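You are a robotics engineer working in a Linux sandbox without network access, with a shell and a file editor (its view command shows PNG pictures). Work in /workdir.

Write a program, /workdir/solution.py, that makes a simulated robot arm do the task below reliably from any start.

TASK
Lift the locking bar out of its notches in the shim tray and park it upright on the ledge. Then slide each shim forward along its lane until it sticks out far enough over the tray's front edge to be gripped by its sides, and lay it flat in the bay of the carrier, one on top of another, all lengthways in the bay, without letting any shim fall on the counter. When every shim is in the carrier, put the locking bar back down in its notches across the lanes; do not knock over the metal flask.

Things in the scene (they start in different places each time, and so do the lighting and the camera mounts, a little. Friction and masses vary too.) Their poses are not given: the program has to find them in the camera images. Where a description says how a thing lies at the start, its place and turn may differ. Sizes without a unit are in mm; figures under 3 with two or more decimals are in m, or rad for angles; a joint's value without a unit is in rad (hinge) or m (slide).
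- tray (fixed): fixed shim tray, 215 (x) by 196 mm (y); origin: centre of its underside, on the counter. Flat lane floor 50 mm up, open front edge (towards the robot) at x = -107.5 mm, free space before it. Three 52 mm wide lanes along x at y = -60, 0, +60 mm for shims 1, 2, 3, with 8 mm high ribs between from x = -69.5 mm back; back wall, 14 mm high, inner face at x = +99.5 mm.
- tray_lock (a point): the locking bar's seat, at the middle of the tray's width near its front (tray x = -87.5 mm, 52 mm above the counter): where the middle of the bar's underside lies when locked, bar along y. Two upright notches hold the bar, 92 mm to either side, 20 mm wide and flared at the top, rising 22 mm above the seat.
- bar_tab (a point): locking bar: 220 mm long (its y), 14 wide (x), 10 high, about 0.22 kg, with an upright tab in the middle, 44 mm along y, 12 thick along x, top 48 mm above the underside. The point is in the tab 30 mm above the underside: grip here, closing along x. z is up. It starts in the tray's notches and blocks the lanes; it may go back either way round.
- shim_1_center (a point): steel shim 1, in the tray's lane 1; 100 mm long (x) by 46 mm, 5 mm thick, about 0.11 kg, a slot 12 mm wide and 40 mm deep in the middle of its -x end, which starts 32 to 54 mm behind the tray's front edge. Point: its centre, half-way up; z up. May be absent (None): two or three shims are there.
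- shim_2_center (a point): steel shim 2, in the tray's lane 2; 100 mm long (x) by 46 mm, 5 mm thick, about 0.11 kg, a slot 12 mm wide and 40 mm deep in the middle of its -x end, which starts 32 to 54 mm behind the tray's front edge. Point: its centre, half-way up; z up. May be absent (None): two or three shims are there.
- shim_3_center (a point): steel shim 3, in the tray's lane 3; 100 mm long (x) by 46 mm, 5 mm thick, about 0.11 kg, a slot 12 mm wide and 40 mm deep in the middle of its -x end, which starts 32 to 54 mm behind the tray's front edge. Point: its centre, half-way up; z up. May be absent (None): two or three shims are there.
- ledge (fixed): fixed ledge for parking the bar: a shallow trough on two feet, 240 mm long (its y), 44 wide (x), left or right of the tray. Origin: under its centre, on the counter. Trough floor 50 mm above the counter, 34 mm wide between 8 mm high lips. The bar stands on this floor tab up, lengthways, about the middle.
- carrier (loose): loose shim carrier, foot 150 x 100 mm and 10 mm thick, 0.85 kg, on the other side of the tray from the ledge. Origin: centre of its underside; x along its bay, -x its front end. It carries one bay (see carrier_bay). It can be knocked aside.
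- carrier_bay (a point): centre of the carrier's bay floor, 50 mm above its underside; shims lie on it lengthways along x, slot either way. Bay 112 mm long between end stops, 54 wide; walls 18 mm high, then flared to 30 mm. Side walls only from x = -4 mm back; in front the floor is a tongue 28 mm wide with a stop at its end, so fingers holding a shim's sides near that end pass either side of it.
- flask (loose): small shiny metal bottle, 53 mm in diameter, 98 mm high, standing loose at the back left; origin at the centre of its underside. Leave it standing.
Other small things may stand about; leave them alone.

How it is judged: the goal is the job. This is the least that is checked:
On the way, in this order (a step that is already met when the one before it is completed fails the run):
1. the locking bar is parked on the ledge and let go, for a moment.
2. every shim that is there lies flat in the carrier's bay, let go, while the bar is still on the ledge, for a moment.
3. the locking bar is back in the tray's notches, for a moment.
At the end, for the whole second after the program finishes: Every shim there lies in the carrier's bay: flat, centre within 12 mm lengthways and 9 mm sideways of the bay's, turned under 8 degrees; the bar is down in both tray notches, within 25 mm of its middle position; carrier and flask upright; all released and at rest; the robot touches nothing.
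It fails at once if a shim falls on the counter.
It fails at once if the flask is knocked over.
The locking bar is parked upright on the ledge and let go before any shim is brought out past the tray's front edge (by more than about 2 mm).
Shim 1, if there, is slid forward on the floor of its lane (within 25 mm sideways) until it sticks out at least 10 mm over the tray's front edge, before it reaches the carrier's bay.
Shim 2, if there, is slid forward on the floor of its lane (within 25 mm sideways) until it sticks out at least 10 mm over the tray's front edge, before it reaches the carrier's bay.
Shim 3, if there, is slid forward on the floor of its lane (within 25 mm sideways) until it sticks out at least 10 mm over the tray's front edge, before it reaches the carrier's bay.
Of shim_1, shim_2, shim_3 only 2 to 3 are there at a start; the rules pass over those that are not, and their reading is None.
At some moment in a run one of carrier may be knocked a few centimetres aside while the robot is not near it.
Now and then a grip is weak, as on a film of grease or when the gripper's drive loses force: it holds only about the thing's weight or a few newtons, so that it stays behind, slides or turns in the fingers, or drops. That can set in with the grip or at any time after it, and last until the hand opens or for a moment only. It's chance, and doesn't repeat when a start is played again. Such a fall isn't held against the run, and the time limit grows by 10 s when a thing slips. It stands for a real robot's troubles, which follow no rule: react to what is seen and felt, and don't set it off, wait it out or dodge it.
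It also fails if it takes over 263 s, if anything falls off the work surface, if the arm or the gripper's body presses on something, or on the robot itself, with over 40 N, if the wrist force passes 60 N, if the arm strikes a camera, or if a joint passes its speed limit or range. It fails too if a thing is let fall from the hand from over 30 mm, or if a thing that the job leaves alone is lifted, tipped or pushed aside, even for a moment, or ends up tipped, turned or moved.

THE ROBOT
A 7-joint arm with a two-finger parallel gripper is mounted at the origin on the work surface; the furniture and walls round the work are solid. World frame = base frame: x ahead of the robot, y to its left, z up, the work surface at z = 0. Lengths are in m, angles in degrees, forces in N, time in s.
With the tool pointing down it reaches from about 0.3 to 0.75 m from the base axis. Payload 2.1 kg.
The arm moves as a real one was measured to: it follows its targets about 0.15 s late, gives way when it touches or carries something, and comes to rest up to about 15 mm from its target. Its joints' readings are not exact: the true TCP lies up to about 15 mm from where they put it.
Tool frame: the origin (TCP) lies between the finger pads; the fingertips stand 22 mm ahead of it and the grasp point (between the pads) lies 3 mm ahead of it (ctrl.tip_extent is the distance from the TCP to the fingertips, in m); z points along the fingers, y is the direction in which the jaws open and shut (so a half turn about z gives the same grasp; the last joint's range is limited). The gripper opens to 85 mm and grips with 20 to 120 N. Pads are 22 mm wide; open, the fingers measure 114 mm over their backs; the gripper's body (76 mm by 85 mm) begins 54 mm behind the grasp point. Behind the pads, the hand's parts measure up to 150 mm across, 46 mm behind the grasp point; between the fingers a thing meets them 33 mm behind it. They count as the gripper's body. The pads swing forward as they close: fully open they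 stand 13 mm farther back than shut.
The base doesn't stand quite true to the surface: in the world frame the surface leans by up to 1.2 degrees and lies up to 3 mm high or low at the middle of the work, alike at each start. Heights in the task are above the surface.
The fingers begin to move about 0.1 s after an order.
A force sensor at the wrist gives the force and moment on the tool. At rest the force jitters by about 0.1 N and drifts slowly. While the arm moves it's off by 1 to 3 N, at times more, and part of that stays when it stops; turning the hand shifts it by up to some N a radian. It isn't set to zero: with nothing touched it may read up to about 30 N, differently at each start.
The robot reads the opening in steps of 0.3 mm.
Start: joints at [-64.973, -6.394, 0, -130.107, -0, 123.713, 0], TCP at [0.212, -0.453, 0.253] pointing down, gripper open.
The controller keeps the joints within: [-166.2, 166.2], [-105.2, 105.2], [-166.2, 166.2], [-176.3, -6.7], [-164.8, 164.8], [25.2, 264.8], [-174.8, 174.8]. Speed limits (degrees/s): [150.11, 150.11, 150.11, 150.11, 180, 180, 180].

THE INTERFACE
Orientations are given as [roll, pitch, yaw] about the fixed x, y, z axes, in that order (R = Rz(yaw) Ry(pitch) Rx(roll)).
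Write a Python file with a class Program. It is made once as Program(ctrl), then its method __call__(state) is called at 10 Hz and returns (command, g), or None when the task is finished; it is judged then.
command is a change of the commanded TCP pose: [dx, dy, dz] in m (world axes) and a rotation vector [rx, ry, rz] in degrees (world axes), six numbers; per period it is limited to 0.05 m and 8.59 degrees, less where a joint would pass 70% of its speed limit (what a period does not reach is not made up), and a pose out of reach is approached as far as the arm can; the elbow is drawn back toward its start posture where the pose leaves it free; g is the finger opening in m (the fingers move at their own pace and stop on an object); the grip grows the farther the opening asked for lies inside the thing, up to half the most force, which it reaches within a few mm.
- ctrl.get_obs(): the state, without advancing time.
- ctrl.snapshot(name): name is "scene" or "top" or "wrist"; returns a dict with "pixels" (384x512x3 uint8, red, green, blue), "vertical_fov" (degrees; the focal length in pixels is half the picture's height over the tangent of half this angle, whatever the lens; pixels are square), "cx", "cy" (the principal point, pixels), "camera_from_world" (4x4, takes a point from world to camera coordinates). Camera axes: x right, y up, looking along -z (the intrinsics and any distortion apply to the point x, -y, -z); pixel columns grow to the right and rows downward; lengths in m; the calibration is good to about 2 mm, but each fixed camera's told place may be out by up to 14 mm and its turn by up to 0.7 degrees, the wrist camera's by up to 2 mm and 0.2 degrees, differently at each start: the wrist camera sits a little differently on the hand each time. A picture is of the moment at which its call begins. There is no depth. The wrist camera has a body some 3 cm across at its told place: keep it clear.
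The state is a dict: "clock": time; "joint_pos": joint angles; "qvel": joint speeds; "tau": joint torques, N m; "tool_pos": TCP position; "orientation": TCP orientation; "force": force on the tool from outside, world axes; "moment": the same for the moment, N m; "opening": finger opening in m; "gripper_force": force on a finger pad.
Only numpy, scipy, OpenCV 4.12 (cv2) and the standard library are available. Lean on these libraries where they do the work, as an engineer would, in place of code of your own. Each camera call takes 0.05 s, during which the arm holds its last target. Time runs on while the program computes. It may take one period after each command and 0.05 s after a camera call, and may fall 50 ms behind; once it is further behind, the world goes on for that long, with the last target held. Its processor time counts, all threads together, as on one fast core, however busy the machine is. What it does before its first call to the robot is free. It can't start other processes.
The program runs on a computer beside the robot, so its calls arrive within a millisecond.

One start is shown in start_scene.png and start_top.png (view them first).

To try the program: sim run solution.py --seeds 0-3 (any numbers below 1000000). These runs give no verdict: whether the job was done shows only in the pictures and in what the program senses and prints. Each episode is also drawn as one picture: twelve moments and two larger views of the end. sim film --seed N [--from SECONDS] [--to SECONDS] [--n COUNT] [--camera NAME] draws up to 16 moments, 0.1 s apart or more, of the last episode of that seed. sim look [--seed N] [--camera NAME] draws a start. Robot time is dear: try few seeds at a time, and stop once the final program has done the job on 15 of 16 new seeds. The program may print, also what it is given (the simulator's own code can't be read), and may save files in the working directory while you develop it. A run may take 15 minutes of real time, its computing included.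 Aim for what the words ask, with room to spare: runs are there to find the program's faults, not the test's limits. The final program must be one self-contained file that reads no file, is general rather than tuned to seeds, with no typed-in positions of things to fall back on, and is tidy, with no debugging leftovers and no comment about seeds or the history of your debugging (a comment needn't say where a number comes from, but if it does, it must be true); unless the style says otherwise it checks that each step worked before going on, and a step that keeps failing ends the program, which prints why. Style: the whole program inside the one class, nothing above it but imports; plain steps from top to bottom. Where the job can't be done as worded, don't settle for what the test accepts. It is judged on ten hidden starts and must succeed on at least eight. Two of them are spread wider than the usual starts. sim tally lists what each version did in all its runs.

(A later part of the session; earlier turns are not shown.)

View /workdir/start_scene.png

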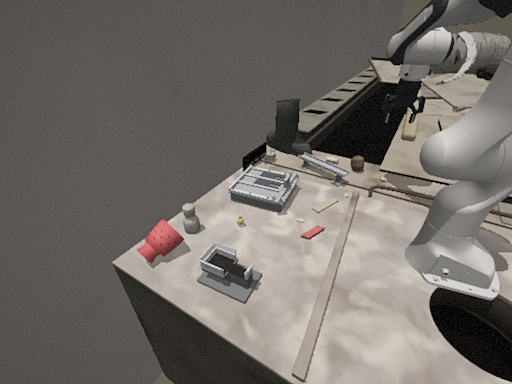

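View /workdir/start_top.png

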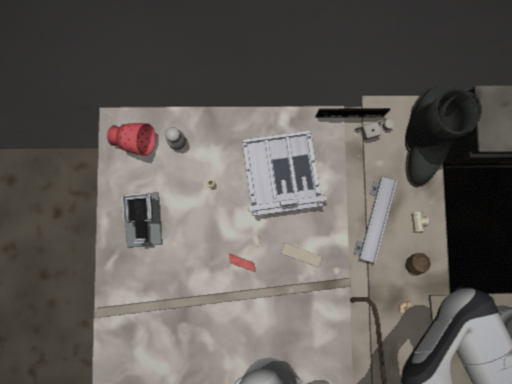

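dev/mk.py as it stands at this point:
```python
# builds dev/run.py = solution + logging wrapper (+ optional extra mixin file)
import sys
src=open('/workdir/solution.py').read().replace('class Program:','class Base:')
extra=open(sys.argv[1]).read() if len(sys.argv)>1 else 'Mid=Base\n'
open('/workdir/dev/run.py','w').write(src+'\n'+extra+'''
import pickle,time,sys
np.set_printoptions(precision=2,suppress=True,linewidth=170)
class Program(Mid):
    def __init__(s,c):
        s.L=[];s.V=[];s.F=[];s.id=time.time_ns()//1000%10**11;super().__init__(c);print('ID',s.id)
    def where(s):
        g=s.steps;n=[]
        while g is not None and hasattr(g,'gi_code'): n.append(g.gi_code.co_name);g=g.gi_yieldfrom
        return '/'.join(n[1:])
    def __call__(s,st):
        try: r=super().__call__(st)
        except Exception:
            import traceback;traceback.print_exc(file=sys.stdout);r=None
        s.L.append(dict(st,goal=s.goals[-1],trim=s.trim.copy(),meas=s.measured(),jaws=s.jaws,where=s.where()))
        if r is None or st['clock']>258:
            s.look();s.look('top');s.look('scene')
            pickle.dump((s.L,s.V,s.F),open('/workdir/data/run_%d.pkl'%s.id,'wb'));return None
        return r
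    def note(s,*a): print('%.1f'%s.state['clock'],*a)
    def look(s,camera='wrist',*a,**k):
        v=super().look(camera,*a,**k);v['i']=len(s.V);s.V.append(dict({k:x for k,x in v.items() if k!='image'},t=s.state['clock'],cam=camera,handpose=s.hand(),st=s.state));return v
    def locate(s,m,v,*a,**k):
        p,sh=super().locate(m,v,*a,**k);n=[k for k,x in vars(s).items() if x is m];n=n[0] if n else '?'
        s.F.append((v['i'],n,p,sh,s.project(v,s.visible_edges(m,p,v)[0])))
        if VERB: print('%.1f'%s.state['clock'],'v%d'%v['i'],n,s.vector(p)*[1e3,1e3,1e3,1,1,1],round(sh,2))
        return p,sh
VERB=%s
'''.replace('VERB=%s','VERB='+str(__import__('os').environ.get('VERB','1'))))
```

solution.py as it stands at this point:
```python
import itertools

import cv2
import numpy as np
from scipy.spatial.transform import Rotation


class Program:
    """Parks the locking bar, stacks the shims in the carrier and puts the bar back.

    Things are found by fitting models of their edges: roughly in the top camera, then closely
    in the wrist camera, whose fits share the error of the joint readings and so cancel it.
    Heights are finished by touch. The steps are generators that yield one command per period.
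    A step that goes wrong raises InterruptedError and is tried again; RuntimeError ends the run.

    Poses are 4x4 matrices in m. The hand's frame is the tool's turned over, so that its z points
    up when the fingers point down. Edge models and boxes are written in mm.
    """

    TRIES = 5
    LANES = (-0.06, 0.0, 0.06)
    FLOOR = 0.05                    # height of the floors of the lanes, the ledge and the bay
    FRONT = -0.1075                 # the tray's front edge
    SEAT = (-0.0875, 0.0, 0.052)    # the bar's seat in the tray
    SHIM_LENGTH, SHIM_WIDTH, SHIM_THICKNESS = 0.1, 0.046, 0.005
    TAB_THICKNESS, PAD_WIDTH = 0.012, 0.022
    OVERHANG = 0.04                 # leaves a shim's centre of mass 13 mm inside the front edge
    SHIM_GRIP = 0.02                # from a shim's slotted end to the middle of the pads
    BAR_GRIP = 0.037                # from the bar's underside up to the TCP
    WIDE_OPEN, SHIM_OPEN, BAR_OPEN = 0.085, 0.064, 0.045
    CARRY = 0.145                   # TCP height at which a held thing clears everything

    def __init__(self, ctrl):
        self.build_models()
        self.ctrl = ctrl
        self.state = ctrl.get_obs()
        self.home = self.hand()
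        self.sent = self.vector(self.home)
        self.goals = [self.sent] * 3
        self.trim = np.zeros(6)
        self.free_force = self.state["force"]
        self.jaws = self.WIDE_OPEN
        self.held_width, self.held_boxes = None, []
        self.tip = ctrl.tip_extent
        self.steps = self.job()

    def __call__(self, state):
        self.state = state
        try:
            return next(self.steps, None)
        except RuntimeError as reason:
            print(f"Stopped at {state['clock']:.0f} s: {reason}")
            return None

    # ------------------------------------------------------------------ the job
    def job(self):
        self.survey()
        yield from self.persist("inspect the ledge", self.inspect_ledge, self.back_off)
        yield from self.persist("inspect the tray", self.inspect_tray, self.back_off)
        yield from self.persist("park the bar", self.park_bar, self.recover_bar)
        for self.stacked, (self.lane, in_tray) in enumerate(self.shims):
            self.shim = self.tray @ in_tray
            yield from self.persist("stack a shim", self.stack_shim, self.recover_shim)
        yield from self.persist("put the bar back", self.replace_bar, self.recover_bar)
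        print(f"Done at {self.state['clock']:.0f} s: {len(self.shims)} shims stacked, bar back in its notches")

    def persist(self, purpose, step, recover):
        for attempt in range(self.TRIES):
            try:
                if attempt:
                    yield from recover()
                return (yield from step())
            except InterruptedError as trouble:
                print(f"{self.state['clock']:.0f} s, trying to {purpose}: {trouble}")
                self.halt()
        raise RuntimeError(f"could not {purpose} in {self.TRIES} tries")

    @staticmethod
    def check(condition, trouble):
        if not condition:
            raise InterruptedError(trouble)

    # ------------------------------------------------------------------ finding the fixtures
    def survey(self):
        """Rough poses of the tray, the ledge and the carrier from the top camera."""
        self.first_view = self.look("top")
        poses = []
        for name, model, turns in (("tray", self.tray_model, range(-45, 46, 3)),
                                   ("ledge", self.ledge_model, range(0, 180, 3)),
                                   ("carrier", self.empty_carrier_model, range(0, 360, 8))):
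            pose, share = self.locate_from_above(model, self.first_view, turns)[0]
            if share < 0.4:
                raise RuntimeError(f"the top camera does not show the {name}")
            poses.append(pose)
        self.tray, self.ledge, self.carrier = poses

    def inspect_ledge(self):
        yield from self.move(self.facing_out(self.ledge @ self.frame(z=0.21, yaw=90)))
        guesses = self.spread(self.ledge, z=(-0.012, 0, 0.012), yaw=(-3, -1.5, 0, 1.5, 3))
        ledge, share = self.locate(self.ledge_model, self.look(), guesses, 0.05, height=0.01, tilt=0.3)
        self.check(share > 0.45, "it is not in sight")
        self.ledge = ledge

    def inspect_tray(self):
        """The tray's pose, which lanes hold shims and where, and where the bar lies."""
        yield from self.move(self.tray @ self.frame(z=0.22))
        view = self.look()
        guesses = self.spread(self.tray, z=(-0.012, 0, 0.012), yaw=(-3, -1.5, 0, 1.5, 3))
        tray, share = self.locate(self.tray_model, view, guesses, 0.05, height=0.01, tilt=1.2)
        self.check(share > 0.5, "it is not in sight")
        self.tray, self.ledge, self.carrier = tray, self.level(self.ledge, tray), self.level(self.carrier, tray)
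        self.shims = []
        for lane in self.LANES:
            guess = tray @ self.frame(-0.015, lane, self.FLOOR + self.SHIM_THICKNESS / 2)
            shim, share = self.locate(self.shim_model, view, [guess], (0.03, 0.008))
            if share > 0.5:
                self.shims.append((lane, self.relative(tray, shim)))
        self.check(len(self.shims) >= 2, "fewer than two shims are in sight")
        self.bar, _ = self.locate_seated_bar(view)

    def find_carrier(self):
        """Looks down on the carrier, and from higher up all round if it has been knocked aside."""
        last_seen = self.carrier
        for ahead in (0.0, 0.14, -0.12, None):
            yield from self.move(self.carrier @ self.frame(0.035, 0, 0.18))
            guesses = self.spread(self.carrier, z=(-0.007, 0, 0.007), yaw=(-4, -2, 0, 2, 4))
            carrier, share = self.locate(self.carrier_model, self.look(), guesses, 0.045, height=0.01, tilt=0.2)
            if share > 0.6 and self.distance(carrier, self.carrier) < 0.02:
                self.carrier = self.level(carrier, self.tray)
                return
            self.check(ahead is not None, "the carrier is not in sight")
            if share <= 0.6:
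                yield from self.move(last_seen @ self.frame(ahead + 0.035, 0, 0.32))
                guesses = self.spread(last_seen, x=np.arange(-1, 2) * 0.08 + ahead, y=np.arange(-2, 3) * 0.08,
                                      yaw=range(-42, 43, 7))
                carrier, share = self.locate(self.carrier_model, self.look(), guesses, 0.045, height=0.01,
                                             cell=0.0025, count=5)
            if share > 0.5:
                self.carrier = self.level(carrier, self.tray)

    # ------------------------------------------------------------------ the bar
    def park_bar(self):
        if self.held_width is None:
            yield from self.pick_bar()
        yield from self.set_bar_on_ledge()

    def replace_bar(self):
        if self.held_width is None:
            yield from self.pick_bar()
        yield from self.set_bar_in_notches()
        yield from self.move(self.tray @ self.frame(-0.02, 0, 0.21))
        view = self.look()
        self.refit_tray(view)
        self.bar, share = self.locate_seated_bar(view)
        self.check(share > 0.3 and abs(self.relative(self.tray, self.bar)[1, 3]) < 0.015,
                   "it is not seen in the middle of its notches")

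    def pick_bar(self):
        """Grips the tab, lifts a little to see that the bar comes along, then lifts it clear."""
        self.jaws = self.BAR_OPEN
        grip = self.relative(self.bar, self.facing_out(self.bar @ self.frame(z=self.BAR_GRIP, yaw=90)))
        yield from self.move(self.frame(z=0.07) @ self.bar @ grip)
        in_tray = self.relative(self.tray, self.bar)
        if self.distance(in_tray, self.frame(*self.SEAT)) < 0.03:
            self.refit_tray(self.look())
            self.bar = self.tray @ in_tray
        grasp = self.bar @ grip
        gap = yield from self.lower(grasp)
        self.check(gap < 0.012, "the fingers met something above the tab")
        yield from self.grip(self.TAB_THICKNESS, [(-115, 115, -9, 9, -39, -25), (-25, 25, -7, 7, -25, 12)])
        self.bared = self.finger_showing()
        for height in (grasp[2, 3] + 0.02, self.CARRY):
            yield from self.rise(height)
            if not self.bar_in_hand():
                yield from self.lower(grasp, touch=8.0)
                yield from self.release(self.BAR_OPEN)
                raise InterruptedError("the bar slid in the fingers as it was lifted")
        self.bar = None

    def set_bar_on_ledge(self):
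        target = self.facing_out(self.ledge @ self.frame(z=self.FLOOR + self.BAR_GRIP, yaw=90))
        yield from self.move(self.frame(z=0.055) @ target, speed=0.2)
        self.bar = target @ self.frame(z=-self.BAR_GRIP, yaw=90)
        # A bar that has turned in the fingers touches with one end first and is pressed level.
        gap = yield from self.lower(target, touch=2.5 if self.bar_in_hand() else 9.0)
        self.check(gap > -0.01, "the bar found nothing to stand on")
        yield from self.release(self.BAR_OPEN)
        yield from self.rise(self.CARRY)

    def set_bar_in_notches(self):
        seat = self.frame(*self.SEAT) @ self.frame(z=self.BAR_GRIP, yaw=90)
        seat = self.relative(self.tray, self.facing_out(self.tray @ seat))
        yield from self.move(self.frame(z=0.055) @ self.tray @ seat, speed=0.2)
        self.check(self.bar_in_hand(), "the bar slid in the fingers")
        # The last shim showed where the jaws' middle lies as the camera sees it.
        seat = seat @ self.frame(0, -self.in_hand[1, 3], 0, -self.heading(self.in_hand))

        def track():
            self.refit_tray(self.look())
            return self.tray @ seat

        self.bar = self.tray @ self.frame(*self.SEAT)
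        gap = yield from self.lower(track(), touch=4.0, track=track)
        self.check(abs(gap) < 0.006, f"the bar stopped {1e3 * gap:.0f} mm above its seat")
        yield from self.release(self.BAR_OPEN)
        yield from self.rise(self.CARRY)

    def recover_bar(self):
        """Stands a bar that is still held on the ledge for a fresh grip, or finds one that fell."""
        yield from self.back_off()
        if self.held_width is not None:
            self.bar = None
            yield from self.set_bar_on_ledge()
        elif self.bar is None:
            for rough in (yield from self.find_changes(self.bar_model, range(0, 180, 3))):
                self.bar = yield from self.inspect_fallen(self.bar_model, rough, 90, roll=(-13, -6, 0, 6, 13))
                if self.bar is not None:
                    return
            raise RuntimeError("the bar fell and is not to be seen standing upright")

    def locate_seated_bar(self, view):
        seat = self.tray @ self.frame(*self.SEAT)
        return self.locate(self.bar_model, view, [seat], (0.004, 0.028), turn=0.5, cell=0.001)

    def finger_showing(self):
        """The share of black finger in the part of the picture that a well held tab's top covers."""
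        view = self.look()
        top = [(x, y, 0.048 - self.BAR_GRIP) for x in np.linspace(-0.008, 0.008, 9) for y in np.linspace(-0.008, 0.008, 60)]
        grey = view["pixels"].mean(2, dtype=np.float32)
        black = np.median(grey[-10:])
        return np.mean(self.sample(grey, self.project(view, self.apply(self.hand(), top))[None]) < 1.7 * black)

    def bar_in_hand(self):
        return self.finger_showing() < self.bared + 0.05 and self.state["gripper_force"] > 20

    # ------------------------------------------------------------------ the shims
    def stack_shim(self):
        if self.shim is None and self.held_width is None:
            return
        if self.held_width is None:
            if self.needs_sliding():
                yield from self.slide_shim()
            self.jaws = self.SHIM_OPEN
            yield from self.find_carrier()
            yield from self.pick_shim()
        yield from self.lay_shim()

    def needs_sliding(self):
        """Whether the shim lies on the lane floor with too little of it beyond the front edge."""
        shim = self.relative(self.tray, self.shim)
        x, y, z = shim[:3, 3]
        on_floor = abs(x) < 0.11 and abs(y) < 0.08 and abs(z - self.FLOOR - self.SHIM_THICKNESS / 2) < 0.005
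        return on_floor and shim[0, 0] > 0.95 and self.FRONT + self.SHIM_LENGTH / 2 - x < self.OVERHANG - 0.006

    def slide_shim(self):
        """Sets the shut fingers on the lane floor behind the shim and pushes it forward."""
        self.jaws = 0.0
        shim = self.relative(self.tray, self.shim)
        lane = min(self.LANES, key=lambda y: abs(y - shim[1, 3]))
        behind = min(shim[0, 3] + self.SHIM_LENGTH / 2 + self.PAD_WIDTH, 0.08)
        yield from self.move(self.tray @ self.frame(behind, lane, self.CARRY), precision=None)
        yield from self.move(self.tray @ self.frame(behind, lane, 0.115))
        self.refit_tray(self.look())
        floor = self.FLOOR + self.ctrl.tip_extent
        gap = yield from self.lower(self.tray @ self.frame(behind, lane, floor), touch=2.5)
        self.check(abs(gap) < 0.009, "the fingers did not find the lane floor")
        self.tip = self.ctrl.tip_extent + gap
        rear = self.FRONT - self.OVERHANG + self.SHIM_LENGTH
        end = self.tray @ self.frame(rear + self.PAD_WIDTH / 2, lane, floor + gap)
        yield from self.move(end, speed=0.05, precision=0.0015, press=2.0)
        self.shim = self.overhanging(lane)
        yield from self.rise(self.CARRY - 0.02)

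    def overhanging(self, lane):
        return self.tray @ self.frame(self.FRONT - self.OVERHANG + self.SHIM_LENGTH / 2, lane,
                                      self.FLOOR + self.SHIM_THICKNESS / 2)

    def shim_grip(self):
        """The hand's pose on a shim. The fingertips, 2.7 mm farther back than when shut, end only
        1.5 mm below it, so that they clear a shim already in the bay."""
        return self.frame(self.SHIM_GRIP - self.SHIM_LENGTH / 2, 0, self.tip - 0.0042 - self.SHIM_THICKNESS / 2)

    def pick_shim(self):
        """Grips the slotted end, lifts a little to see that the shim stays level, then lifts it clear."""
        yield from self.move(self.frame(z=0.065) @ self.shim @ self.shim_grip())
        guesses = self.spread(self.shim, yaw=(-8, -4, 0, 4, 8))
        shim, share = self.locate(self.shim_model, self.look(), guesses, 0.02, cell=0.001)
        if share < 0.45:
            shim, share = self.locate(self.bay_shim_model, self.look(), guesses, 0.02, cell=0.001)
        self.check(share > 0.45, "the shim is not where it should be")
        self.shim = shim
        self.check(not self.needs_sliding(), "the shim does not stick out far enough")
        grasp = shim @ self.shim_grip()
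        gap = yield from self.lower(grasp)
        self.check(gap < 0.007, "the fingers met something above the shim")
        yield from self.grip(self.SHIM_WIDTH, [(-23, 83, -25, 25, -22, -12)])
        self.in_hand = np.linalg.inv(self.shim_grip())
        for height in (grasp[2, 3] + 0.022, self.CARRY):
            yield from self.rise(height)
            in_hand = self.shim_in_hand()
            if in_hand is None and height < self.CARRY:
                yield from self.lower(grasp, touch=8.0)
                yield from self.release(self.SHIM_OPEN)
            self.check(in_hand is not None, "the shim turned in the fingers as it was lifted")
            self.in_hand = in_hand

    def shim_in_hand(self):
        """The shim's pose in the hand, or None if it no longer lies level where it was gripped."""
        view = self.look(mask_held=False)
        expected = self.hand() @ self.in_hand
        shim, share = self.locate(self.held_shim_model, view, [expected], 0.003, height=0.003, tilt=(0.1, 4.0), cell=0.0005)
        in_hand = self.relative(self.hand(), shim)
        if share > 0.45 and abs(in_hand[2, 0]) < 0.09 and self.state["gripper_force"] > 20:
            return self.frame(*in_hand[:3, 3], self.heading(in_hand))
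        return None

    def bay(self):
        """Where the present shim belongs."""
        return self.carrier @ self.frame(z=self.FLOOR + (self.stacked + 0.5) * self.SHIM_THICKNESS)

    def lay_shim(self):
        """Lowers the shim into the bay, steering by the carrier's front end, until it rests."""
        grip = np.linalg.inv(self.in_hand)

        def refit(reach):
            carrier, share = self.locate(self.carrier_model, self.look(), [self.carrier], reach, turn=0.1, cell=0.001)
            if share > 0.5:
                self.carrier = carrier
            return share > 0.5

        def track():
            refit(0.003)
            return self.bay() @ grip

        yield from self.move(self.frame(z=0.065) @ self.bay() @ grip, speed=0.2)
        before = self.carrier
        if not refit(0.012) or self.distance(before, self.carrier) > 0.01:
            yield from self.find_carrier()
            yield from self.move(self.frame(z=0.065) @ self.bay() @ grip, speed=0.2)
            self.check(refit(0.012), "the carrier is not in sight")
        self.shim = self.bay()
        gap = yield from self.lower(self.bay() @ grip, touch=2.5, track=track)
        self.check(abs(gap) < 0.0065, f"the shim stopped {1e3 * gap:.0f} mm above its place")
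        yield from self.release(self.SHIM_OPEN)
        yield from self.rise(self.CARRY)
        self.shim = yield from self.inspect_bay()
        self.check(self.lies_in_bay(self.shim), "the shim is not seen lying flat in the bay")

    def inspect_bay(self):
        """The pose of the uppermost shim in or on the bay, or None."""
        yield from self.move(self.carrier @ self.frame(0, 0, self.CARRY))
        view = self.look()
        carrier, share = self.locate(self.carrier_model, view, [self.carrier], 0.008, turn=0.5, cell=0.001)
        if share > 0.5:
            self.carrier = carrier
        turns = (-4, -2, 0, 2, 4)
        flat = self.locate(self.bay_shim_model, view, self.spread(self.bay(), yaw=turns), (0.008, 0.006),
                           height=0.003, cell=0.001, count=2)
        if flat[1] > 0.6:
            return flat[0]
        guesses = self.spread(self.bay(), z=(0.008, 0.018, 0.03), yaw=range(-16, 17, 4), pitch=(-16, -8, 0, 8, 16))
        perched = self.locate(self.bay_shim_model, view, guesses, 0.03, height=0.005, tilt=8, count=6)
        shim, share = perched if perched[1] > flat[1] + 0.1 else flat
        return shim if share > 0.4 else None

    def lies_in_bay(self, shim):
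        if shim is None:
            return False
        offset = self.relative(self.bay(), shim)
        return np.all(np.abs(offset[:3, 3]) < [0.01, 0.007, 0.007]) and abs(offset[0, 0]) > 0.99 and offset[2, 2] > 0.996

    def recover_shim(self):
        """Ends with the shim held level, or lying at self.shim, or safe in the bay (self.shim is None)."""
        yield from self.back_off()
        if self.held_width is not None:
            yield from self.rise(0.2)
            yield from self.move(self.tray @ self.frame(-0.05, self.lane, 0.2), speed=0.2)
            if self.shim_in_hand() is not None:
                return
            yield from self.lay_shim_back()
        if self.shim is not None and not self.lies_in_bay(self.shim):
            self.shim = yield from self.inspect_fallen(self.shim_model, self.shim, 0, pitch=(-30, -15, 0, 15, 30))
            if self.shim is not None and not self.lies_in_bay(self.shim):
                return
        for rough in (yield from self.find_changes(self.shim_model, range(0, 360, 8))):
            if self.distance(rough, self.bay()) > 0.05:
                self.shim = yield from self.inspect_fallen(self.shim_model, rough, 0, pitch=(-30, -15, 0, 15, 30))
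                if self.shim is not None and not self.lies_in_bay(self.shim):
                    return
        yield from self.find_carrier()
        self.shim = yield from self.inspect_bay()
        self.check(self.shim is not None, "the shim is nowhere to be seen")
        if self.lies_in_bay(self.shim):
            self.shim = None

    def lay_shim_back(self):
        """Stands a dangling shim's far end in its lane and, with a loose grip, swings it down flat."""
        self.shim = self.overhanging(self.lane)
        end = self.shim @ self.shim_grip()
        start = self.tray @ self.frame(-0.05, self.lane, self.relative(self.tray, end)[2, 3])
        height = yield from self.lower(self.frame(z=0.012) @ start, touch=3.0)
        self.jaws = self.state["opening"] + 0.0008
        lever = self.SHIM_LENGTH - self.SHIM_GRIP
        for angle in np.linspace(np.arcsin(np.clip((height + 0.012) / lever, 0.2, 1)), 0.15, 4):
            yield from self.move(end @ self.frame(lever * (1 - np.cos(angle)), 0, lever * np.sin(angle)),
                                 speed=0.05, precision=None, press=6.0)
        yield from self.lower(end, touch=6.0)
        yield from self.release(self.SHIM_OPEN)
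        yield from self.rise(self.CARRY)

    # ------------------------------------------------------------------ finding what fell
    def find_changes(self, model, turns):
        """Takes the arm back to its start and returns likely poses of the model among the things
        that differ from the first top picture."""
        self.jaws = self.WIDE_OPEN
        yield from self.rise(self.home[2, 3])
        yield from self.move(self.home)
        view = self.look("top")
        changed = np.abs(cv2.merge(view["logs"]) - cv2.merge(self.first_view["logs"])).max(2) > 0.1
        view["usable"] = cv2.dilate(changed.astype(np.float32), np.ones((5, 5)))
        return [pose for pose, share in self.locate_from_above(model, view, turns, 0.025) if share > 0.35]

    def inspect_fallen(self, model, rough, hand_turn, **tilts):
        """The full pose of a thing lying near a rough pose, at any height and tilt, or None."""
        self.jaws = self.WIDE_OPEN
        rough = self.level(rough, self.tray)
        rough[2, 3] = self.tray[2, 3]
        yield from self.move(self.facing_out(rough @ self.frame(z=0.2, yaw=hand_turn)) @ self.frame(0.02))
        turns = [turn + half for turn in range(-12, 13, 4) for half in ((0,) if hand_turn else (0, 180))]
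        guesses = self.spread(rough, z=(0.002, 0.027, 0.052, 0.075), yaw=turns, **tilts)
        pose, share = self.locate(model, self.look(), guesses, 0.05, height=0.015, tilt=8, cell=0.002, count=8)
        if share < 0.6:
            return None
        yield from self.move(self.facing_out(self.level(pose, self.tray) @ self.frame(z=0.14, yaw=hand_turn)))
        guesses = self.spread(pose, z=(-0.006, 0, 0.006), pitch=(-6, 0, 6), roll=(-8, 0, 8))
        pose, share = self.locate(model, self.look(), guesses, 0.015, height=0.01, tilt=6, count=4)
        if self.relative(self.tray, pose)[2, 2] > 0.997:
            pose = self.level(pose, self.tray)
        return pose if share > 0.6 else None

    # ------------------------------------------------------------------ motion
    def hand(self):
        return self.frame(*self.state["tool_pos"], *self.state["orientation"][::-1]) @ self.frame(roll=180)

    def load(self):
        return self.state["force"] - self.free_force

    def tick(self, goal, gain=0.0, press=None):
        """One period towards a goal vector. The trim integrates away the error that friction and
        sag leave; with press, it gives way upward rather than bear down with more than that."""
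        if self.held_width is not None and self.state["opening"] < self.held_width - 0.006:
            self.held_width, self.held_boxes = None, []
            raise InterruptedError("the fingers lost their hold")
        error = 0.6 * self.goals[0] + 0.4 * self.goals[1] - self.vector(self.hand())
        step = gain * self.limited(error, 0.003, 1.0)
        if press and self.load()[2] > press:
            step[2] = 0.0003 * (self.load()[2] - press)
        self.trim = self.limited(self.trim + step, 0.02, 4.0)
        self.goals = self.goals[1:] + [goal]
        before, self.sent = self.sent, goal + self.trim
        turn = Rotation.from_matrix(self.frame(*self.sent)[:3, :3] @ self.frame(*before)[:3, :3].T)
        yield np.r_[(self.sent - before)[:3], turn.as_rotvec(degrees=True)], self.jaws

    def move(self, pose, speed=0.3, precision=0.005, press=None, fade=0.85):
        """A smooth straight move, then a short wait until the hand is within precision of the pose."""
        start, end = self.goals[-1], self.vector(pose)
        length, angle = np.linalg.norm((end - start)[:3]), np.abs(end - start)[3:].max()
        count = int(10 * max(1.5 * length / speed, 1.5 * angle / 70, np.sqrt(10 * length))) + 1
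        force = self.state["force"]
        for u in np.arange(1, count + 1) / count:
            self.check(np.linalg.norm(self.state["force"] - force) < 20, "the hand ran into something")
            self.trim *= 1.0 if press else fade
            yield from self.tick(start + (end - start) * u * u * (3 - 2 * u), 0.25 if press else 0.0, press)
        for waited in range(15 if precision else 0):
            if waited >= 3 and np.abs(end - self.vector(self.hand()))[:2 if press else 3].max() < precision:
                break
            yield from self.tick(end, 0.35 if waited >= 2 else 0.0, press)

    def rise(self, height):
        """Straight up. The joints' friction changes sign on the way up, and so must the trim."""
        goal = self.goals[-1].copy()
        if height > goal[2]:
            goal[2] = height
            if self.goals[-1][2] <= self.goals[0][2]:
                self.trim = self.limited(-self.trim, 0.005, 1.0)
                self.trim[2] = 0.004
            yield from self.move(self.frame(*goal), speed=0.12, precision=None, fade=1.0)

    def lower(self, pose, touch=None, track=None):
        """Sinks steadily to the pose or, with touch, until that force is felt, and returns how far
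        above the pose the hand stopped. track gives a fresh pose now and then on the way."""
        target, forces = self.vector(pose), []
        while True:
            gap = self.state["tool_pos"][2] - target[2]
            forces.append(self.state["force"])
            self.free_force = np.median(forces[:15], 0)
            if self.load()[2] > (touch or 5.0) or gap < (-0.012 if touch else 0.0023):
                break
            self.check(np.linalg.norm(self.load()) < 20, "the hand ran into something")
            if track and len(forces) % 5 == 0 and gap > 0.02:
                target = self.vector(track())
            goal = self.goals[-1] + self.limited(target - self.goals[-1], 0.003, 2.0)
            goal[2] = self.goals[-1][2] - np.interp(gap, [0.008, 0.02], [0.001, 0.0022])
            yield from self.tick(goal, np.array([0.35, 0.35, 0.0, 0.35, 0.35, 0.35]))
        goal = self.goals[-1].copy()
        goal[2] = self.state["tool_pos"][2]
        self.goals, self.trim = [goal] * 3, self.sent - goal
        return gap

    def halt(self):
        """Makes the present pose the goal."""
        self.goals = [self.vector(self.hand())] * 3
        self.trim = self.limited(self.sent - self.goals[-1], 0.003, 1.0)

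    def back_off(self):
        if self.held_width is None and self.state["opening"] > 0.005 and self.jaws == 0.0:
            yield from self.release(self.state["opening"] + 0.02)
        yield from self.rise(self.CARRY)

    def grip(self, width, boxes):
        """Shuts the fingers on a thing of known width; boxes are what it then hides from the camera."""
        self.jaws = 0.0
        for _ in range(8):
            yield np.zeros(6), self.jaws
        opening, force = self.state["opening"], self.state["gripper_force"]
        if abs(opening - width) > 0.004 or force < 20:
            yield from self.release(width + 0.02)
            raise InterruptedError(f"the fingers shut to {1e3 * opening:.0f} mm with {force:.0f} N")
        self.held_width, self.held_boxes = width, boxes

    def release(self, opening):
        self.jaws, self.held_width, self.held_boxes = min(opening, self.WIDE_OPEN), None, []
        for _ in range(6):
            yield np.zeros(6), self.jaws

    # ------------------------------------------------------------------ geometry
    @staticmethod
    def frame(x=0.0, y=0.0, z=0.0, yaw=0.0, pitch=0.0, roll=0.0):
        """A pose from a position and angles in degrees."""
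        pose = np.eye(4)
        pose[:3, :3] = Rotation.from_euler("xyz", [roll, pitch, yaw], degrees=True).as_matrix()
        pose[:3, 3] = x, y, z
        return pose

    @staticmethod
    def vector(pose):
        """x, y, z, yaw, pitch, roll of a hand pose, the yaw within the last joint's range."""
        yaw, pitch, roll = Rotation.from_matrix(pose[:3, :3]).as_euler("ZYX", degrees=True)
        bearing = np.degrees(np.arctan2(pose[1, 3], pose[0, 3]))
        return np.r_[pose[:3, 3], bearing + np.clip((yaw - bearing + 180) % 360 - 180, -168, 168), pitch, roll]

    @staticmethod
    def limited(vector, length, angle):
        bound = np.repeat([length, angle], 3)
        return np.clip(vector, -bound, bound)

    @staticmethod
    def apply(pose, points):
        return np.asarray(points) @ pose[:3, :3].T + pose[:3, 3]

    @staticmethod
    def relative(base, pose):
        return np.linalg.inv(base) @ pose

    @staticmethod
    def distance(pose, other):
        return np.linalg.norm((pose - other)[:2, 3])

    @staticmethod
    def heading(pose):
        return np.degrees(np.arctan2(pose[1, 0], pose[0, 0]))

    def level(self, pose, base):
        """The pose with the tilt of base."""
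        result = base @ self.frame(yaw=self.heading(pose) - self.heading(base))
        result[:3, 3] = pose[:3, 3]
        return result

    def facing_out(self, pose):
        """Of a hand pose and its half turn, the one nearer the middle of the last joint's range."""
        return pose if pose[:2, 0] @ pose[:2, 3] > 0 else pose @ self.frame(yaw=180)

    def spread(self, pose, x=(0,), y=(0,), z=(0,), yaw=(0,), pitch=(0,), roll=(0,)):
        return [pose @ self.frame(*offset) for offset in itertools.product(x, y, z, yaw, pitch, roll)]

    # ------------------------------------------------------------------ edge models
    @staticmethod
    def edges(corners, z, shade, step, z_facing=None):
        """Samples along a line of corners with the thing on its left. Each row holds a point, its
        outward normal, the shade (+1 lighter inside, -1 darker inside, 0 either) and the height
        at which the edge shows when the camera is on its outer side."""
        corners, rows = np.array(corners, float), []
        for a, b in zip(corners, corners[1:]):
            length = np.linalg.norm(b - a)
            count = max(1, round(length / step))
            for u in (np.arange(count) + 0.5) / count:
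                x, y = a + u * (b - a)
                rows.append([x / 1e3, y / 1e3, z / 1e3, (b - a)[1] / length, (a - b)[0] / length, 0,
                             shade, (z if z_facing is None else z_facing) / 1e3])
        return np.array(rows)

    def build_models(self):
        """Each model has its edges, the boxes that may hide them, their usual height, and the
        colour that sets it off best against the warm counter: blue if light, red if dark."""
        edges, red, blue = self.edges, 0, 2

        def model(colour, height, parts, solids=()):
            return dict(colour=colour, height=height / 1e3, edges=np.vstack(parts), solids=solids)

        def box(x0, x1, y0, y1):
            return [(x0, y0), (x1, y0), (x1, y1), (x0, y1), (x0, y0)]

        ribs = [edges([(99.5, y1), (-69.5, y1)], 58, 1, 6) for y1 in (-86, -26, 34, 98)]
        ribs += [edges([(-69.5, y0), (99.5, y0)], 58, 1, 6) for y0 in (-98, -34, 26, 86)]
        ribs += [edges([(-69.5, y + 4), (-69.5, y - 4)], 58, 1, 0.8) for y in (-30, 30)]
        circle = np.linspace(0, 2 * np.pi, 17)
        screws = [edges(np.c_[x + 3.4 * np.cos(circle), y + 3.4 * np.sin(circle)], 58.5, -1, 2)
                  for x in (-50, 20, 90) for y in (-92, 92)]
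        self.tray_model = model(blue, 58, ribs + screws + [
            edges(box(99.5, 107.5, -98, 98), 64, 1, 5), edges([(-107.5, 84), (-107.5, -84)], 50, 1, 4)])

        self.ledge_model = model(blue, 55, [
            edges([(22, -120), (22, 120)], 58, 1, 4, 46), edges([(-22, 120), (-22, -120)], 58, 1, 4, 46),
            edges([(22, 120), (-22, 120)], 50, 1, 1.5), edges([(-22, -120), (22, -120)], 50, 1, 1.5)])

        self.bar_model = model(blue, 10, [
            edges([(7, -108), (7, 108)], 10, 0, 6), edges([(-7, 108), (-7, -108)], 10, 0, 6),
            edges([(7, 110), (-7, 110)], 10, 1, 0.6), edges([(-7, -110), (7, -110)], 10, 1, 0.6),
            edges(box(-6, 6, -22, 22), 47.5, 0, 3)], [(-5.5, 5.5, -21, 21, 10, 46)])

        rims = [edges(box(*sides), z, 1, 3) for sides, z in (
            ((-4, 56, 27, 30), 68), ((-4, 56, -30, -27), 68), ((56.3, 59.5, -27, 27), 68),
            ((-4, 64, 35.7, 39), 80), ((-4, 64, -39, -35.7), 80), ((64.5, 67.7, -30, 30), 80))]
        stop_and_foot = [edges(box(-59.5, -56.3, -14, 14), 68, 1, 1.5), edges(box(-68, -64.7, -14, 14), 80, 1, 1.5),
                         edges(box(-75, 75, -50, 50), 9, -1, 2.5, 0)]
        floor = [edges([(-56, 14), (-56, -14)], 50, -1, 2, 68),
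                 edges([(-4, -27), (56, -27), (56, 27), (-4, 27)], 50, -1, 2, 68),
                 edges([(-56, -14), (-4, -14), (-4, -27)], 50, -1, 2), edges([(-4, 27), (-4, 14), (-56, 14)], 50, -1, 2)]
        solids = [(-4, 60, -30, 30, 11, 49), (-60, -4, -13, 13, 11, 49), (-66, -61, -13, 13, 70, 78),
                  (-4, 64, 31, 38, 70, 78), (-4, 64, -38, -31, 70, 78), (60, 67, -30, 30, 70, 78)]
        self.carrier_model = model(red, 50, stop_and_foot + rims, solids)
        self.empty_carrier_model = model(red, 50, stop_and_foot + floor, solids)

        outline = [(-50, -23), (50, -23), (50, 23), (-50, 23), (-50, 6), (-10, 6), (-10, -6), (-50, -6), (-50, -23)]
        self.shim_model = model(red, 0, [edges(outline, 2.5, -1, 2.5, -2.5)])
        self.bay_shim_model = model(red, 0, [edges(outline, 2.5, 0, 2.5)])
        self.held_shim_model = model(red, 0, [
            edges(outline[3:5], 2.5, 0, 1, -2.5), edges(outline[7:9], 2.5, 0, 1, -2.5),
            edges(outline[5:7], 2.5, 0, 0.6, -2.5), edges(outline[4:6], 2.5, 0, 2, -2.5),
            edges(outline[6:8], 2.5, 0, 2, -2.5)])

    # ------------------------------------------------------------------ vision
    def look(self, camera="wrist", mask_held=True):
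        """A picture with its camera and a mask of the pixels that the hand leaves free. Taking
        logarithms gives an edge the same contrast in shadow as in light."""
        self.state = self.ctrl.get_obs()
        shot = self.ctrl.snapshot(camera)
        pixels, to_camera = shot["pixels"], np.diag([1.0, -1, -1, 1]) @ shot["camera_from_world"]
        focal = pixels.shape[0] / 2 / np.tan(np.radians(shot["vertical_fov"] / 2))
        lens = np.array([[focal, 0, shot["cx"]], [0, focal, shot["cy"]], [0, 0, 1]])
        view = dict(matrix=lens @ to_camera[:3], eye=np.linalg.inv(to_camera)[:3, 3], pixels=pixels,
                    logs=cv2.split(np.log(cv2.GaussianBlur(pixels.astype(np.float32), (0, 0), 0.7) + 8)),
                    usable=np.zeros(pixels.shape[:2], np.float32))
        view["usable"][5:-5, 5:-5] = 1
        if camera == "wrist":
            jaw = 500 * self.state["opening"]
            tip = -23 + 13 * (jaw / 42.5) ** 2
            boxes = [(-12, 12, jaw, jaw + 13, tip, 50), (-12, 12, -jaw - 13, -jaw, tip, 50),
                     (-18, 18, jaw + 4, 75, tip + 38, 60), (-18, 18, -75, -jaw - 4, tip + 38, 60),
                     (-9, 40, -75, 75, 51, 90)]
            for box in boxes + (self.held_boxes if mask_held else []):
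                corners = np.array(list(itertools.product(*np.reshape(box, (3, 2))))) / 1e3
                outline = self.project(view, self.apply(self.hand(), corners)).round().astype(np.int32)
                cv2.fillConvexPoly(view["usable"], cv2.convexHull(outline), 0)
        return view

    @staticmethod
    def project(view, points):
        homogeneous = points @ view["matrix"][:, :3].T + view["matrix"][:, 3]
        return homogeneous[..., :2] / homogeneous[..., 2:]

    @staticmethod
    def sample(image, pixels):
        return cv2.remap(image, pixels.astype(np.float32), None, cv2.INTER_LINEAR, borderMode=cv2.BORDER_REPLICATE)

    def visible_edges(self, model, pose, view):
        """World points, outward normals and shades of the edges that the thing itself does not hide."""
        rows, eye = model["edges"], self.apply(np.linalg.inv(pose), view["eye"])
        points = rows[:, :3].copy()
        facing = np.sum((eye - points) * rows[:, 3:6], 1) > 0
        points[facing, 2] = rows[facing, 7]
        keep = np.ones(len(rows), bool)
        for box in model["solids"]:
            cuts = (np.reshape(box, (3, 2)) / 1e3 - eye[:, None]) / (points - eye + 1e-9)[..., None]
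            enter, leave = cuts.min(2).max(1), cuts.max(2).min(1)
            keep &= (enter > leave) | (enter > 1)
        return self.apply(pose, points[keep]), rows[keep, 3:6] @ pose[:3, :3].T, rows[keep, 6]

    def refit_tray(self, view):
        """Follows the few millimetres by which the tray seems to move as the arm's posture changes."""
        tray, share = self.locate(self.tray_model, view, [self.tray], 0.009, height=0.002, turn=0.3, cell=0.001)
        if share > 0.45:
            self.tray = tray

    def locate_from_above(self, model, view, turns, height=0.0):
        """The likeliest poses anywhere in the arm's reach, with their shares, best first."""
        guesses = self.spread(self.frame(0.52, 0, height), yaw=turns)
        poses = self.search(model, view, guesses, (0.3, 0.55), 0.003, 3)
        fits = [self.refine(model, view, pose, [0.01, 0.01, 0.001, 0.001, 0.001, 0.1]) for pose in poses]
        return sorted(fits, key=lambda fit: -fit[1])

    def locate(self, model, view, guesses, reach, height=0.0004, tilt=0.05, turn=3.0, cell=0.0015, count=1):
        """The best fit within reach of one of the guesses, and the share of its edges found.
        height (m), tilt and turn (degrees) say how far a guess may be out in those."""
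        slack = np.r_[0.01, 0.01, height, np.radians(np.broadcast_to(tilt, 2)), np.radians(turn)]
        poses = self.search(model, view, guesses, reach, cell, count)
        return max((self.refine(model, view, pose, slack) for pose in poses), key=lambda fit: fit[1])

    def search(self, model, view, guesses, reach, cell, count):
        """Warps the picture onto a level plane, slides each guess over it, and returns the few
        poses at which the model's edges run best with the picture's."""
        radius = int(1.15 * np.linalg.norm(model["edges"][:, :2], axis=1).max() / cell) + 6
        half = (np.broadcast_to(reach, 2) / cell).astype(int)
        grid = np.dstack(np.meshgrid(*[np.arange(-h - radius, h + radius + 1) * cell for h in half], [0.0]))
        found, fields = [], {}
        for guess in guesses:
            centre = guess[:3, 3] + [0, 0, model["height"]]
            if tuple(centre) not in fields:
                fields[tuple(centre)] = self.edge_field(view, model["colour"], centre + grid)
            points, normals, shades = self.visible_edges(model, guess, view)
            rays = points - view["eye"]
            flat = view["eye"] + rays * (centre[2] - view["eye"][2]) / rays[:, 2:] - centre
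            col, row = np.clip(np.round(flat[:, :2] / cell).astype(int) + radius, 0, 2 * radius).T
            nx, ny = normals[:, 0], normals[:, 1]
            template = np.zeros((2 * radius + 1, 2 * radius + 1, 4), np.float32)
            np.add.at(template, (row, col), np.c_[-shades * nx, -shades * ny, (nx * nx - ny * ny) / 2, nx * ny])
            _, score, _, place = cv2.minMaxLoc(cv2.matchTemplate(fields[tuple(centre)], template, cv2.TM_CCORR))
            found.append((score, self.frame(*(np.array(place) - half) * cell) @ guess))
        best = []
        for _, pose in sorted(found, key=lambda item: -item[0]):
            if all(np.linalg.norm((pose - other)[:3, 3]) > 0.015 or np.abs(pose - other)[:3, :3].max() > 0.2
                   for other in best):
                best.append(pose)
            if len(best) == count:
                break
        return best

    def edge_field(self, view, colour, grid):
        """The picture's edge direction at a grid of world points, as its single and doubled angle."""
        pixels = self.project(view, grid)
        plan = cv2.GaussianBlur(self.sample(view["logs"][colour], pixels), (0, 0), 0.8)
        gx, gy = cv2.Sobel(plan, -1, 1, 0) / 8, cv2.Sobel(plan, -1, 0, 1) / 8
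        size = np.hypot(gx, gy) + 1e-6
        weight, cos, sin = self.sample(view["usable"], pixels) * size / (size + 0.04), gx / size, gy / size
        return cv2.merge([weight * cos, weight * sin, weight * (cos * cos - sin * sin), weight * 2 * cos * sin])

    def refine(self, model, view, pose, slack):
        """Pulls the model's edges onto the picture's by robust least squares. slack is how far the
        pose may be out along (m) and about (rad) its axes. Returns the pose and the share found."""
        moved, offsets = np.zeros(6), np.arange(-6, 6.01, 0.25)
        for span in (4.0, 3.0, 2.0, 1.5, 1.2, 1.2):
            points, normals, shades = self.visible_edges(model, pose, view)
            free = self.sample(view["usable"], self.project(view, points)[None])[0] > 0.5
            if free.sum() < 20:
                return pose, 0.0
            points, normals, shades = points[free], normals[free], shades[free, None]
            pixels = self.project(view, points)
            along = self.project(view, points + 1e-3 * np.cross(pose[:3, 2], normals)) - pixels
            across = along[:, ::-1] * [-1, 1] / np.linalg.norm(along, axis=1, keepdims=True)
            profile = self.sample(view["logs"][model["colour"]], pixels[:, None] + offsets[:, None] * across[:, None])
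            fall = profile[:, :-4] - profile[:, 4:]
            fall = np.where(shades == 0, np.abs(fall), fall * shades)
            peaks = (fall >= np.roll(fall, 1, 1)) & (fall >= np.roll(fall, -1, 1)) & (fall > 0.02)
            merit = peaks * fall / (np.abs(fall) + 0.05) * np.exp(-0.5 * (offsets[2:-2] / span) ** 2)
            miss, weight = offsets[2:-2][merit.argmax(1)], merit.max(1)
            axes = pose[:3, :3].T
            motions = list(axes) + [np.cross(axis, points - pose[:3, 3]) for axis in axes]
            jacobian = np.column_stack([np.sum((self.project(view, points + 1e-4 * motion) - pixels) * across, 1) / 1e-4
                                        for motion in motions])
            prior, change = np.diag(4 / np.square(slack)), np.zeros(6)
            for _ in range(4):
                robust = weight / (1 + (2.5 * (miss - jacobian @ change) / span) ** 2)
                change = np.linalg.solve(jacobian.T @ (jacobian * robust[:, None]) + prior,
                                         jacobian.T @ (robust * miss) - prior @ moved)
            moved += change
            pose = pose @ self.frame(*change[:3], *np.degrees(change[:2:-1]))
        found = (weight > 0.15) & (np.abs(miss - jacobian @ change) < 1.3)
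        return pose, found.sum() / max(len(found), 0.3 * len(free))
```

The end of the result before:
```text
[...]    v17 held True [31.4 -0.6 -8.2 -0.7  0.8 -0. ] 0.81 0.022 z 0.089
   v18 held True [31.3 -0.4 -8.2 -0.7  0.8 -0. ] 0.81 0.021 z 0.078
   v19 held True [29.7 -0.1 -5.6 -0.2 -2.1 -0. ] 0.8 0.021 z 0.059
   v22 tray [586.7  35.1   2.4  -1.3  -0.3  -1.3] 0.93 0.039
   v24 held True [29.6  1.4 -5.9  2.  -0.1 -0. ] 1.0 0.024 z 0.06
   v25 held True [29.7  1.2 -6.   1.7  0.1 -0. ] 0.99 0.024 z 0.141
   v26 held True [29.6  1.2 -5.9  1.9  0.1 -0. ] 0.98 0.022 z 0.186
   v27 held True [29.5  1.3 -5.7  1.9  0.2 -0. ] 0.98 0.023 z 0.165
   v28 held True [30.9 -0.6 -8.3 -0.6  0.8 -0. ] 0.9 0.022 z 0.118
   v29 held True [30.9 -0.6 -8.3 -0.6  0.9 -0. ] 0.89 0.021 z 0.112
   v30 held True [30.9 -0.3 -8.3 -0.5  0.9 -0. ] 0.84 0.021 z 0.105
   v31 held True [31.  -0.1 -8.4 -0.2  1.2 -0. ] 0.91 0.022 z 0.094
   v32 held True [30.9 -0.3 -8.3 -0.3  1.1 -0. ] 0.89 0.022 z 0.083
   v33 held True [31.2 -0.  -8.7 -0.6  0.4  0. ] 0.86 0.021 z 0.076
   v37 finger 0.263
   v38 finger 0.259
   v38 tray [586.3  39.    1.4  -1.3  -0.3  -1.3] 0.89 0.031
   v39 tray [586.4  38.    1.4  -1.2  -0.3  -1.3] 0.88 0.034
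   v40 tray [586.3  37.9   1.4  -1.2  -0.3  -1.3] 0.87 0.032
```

```bash
cd /workdir; cat > dev/ed.py <<'E'
class Ed:
    def __init__(s,f='/workdir/solution.py'): s.f=f;s.s=open(f).read()
    def rep(s,a,b):
        assert s.s.count(a)==1,(s.s.count(a),a);s.s=s.s.replace(a,b)
    def between(s,a,b,new):
        i=s.s.index(a);j=s.s.index(b,i);s.s=s.s[:i]+new+s.s[j:]
    def save(s): open(s.f,'w').write(s.s)
E
python3 - <<'E'
import sys;sys.path.insert(0,'dev')
from ed import Ed
e=Ed()
e.rep('''edges(outline[4:6], 2.5, 0, 2, -2.5),
            edges(outline[6:8], 2.5, 0, 2, -2.5)])''','''edges(outline[4:6], 2.5, -1, 2, -2.5),
            edges(outline[6:8], 2.5, -1, 2, -2.5)])''')
e.rep('if share > 0.45 and abs(in_hand','if share > 0.5 and abs(in_hand')
e.rep('''        # The last shim showed where the jaws' middle lies as the camera sees it.
        seat = seat @ self.frame(0, -self.in_hand[1, 3], 0, -self.heading(self.in_hand))
''','''        # The last shim held showed where the middle of the jaws lies as the camera sees it.
        seat = seat @ self.frame(y=-(self.in_hand @ self.shim_grip())[1, 3])
''')
e.between('        guesses = self.spread(self.shim, yaw=(-8','        self.check(gap < 0.007','''        view, guesses = self.look(), self.spread(self.shim, yaw=(-8, -4, 0, 4, 8))
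        model = self.bay_shim_model if self.distance(self.shim, self.carrier) < 0.04 else self.shim_model
        shim, share = self.locate(model, view, guesses, 0.02, cell=0.001)
        self.check(share > 0.45, "the shim is not where it should be")
        self.shim = shim
        self.check(not self.needs_sliding(), "the shim does not stick out far enough")

        def track():
            shim, share = self.locate(model, self.look(), [self.shim], 0.003, turn=0.2, cell=0.001)
            if share > 0.6:
                self.shim = shim
            return self.shim @ self.shim_grip()

        gap = yield from self.lower(shim @ self.shim_grip(), track=track)
        grasp = self.shim @ self.shim_grip()
''')
e.rep('grasp[2, 3] + 0.022','grasp[2, 3] + 0.028')
e.rep('grasp[2, 3] + 0.02,','grasp[2, 3] + 0.025,')
e.save()
m=Ed('dev/mk.py')
m.rep("if k!='image'","if k not in('logs','usable')")
m.rep("    def note(s,*a): print('%.1f'%s.state['clock'],*a)\n",'''    def note(s,*a): print('%.1f'%s.state['clock'],s.where().split('/')[-1] if 0 else '',*a)
    def lower(s,pose,*a,**k):
        g=yield from super().lower(pose,*a,**k)
        if VERB: s.note('   lowered',sys._getframe(1).f_code.co_name,'gap %.1f'%(g*1e3),s.load())
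        return g
    def finger_showing(s):
        r=super().finger_showing()
        if VERB>1: s.note('   finger %.3f'%r,round(s.state['gripper_force']))
        return r
    def inspect_bay(s):
        r=yield from super().inspect_bay()
        s.note('   bay',None if r is None else s.dv(s.relative(s.bay(),r)),round(s.F[-1][3],2))
        return r
    def locate_seated_bar(s,v):
        r=super().locate_seated_bar(v);s.note('   bar',s.dv(s.relative(s.tray@s.frame(*s.SEAT),r[0])),round(r[1],2));return r
    def shim_in_hand(s):
        r=super().shim_in_hand()
        if VERB>1 or r is None: s.note('   in hand',r is not None,s.dv(s.relative(s.hand(),s.F[-1][2])),round(s.F[-1][3],2),round(s.state['gripper_force']))
        return r
    def dv(s,T): return np.r_[T[:3,3]*1e3,Rotation.from_matrix(T[:3,:3]).as_euler('ZYX',degrees=True)].round(1)
''')
m.rep("if VERB: print('%.1f'%s.state['clock'],'v%d'","if VERB>2 or (sh<.6 and VERB): print('%.1f'%s.state['clock'],'v%d'")
m.rep("s.vector(p)*[1e3,1e3,1e3,1,1,1]","s.dv(p)")
m.save()
E
VERB=2 python3 dev/mk.py; time sim run dev/run.py --seeds 1-3
```

```text
seed 1: stopped at 0.05 s: the program stopped with an error, or used up its computing time (0.05 s)
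  peaks (forces smoothed over 0.04 s; joint_speed as a share of its limit): {'wrist_N': 0.03, 'joint_speed': 0.0}
  printed:
    Traceback (most recent call last):
      File "/workdir/dev/run.py", line 811, in __call__
        s.L.append(dict(st,goal=s.goals[-1],trim=s.trim.copy(),meas=s.measured(),jaws=s.jaws,where=s.where()))
                                                                    ^^^^^^^^^^
    AttributeError: 'Program' object has no attribute 'measured'
    ID 18698720640
seed 2: stopped at 0.05 s: the program stopped with an error, or used up its computing time (0.05 s)
  peaks (forces smoothed over 0.04 s; joint_speed as a share of its limit): {'wrist_N': 0.03, 'joint_speed': 0.0}
  printed:
    Traceback (most recent call last):
      File "/workdir/dev/run.py", line 811, in __call__
        s.L.append(dict(st,goal=s.goals[-1],trim=s.trim.copy(),meas=s.measured(),jaws=s.jaws,where=s.where()))
                                                                    ^^^^^^^^^^
    AttributeError: 'Program' object has no attribute 'measured'
    ID 18698705916
seed 3: stopped at 0.05 s: the program stopped with an error, or used up its computing time (0.05 s)
  peaks (forces smoothed over 0.04 s; joint_speed as a share of its limit): {'wrist_N': 0.03, 'joint_speed': 0.0}
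  printed:
    Traceback (most recent call last):
      File "/workdir/dev/run.py", line 811, in __call__
        s.L.append(dict(st,goal=s.goals[-1],trim=s.trim.copy(),meas=s.measured(),jaws=s.jaws,where=s.where()))
                                                                    ^^^^^^^^^^
    AttributeError: 'Program' object has no attribute 'measured'
    ID 18698641612
3 run

real	0m4.525s
user	0m0.035s
sys	0m0.009s
```

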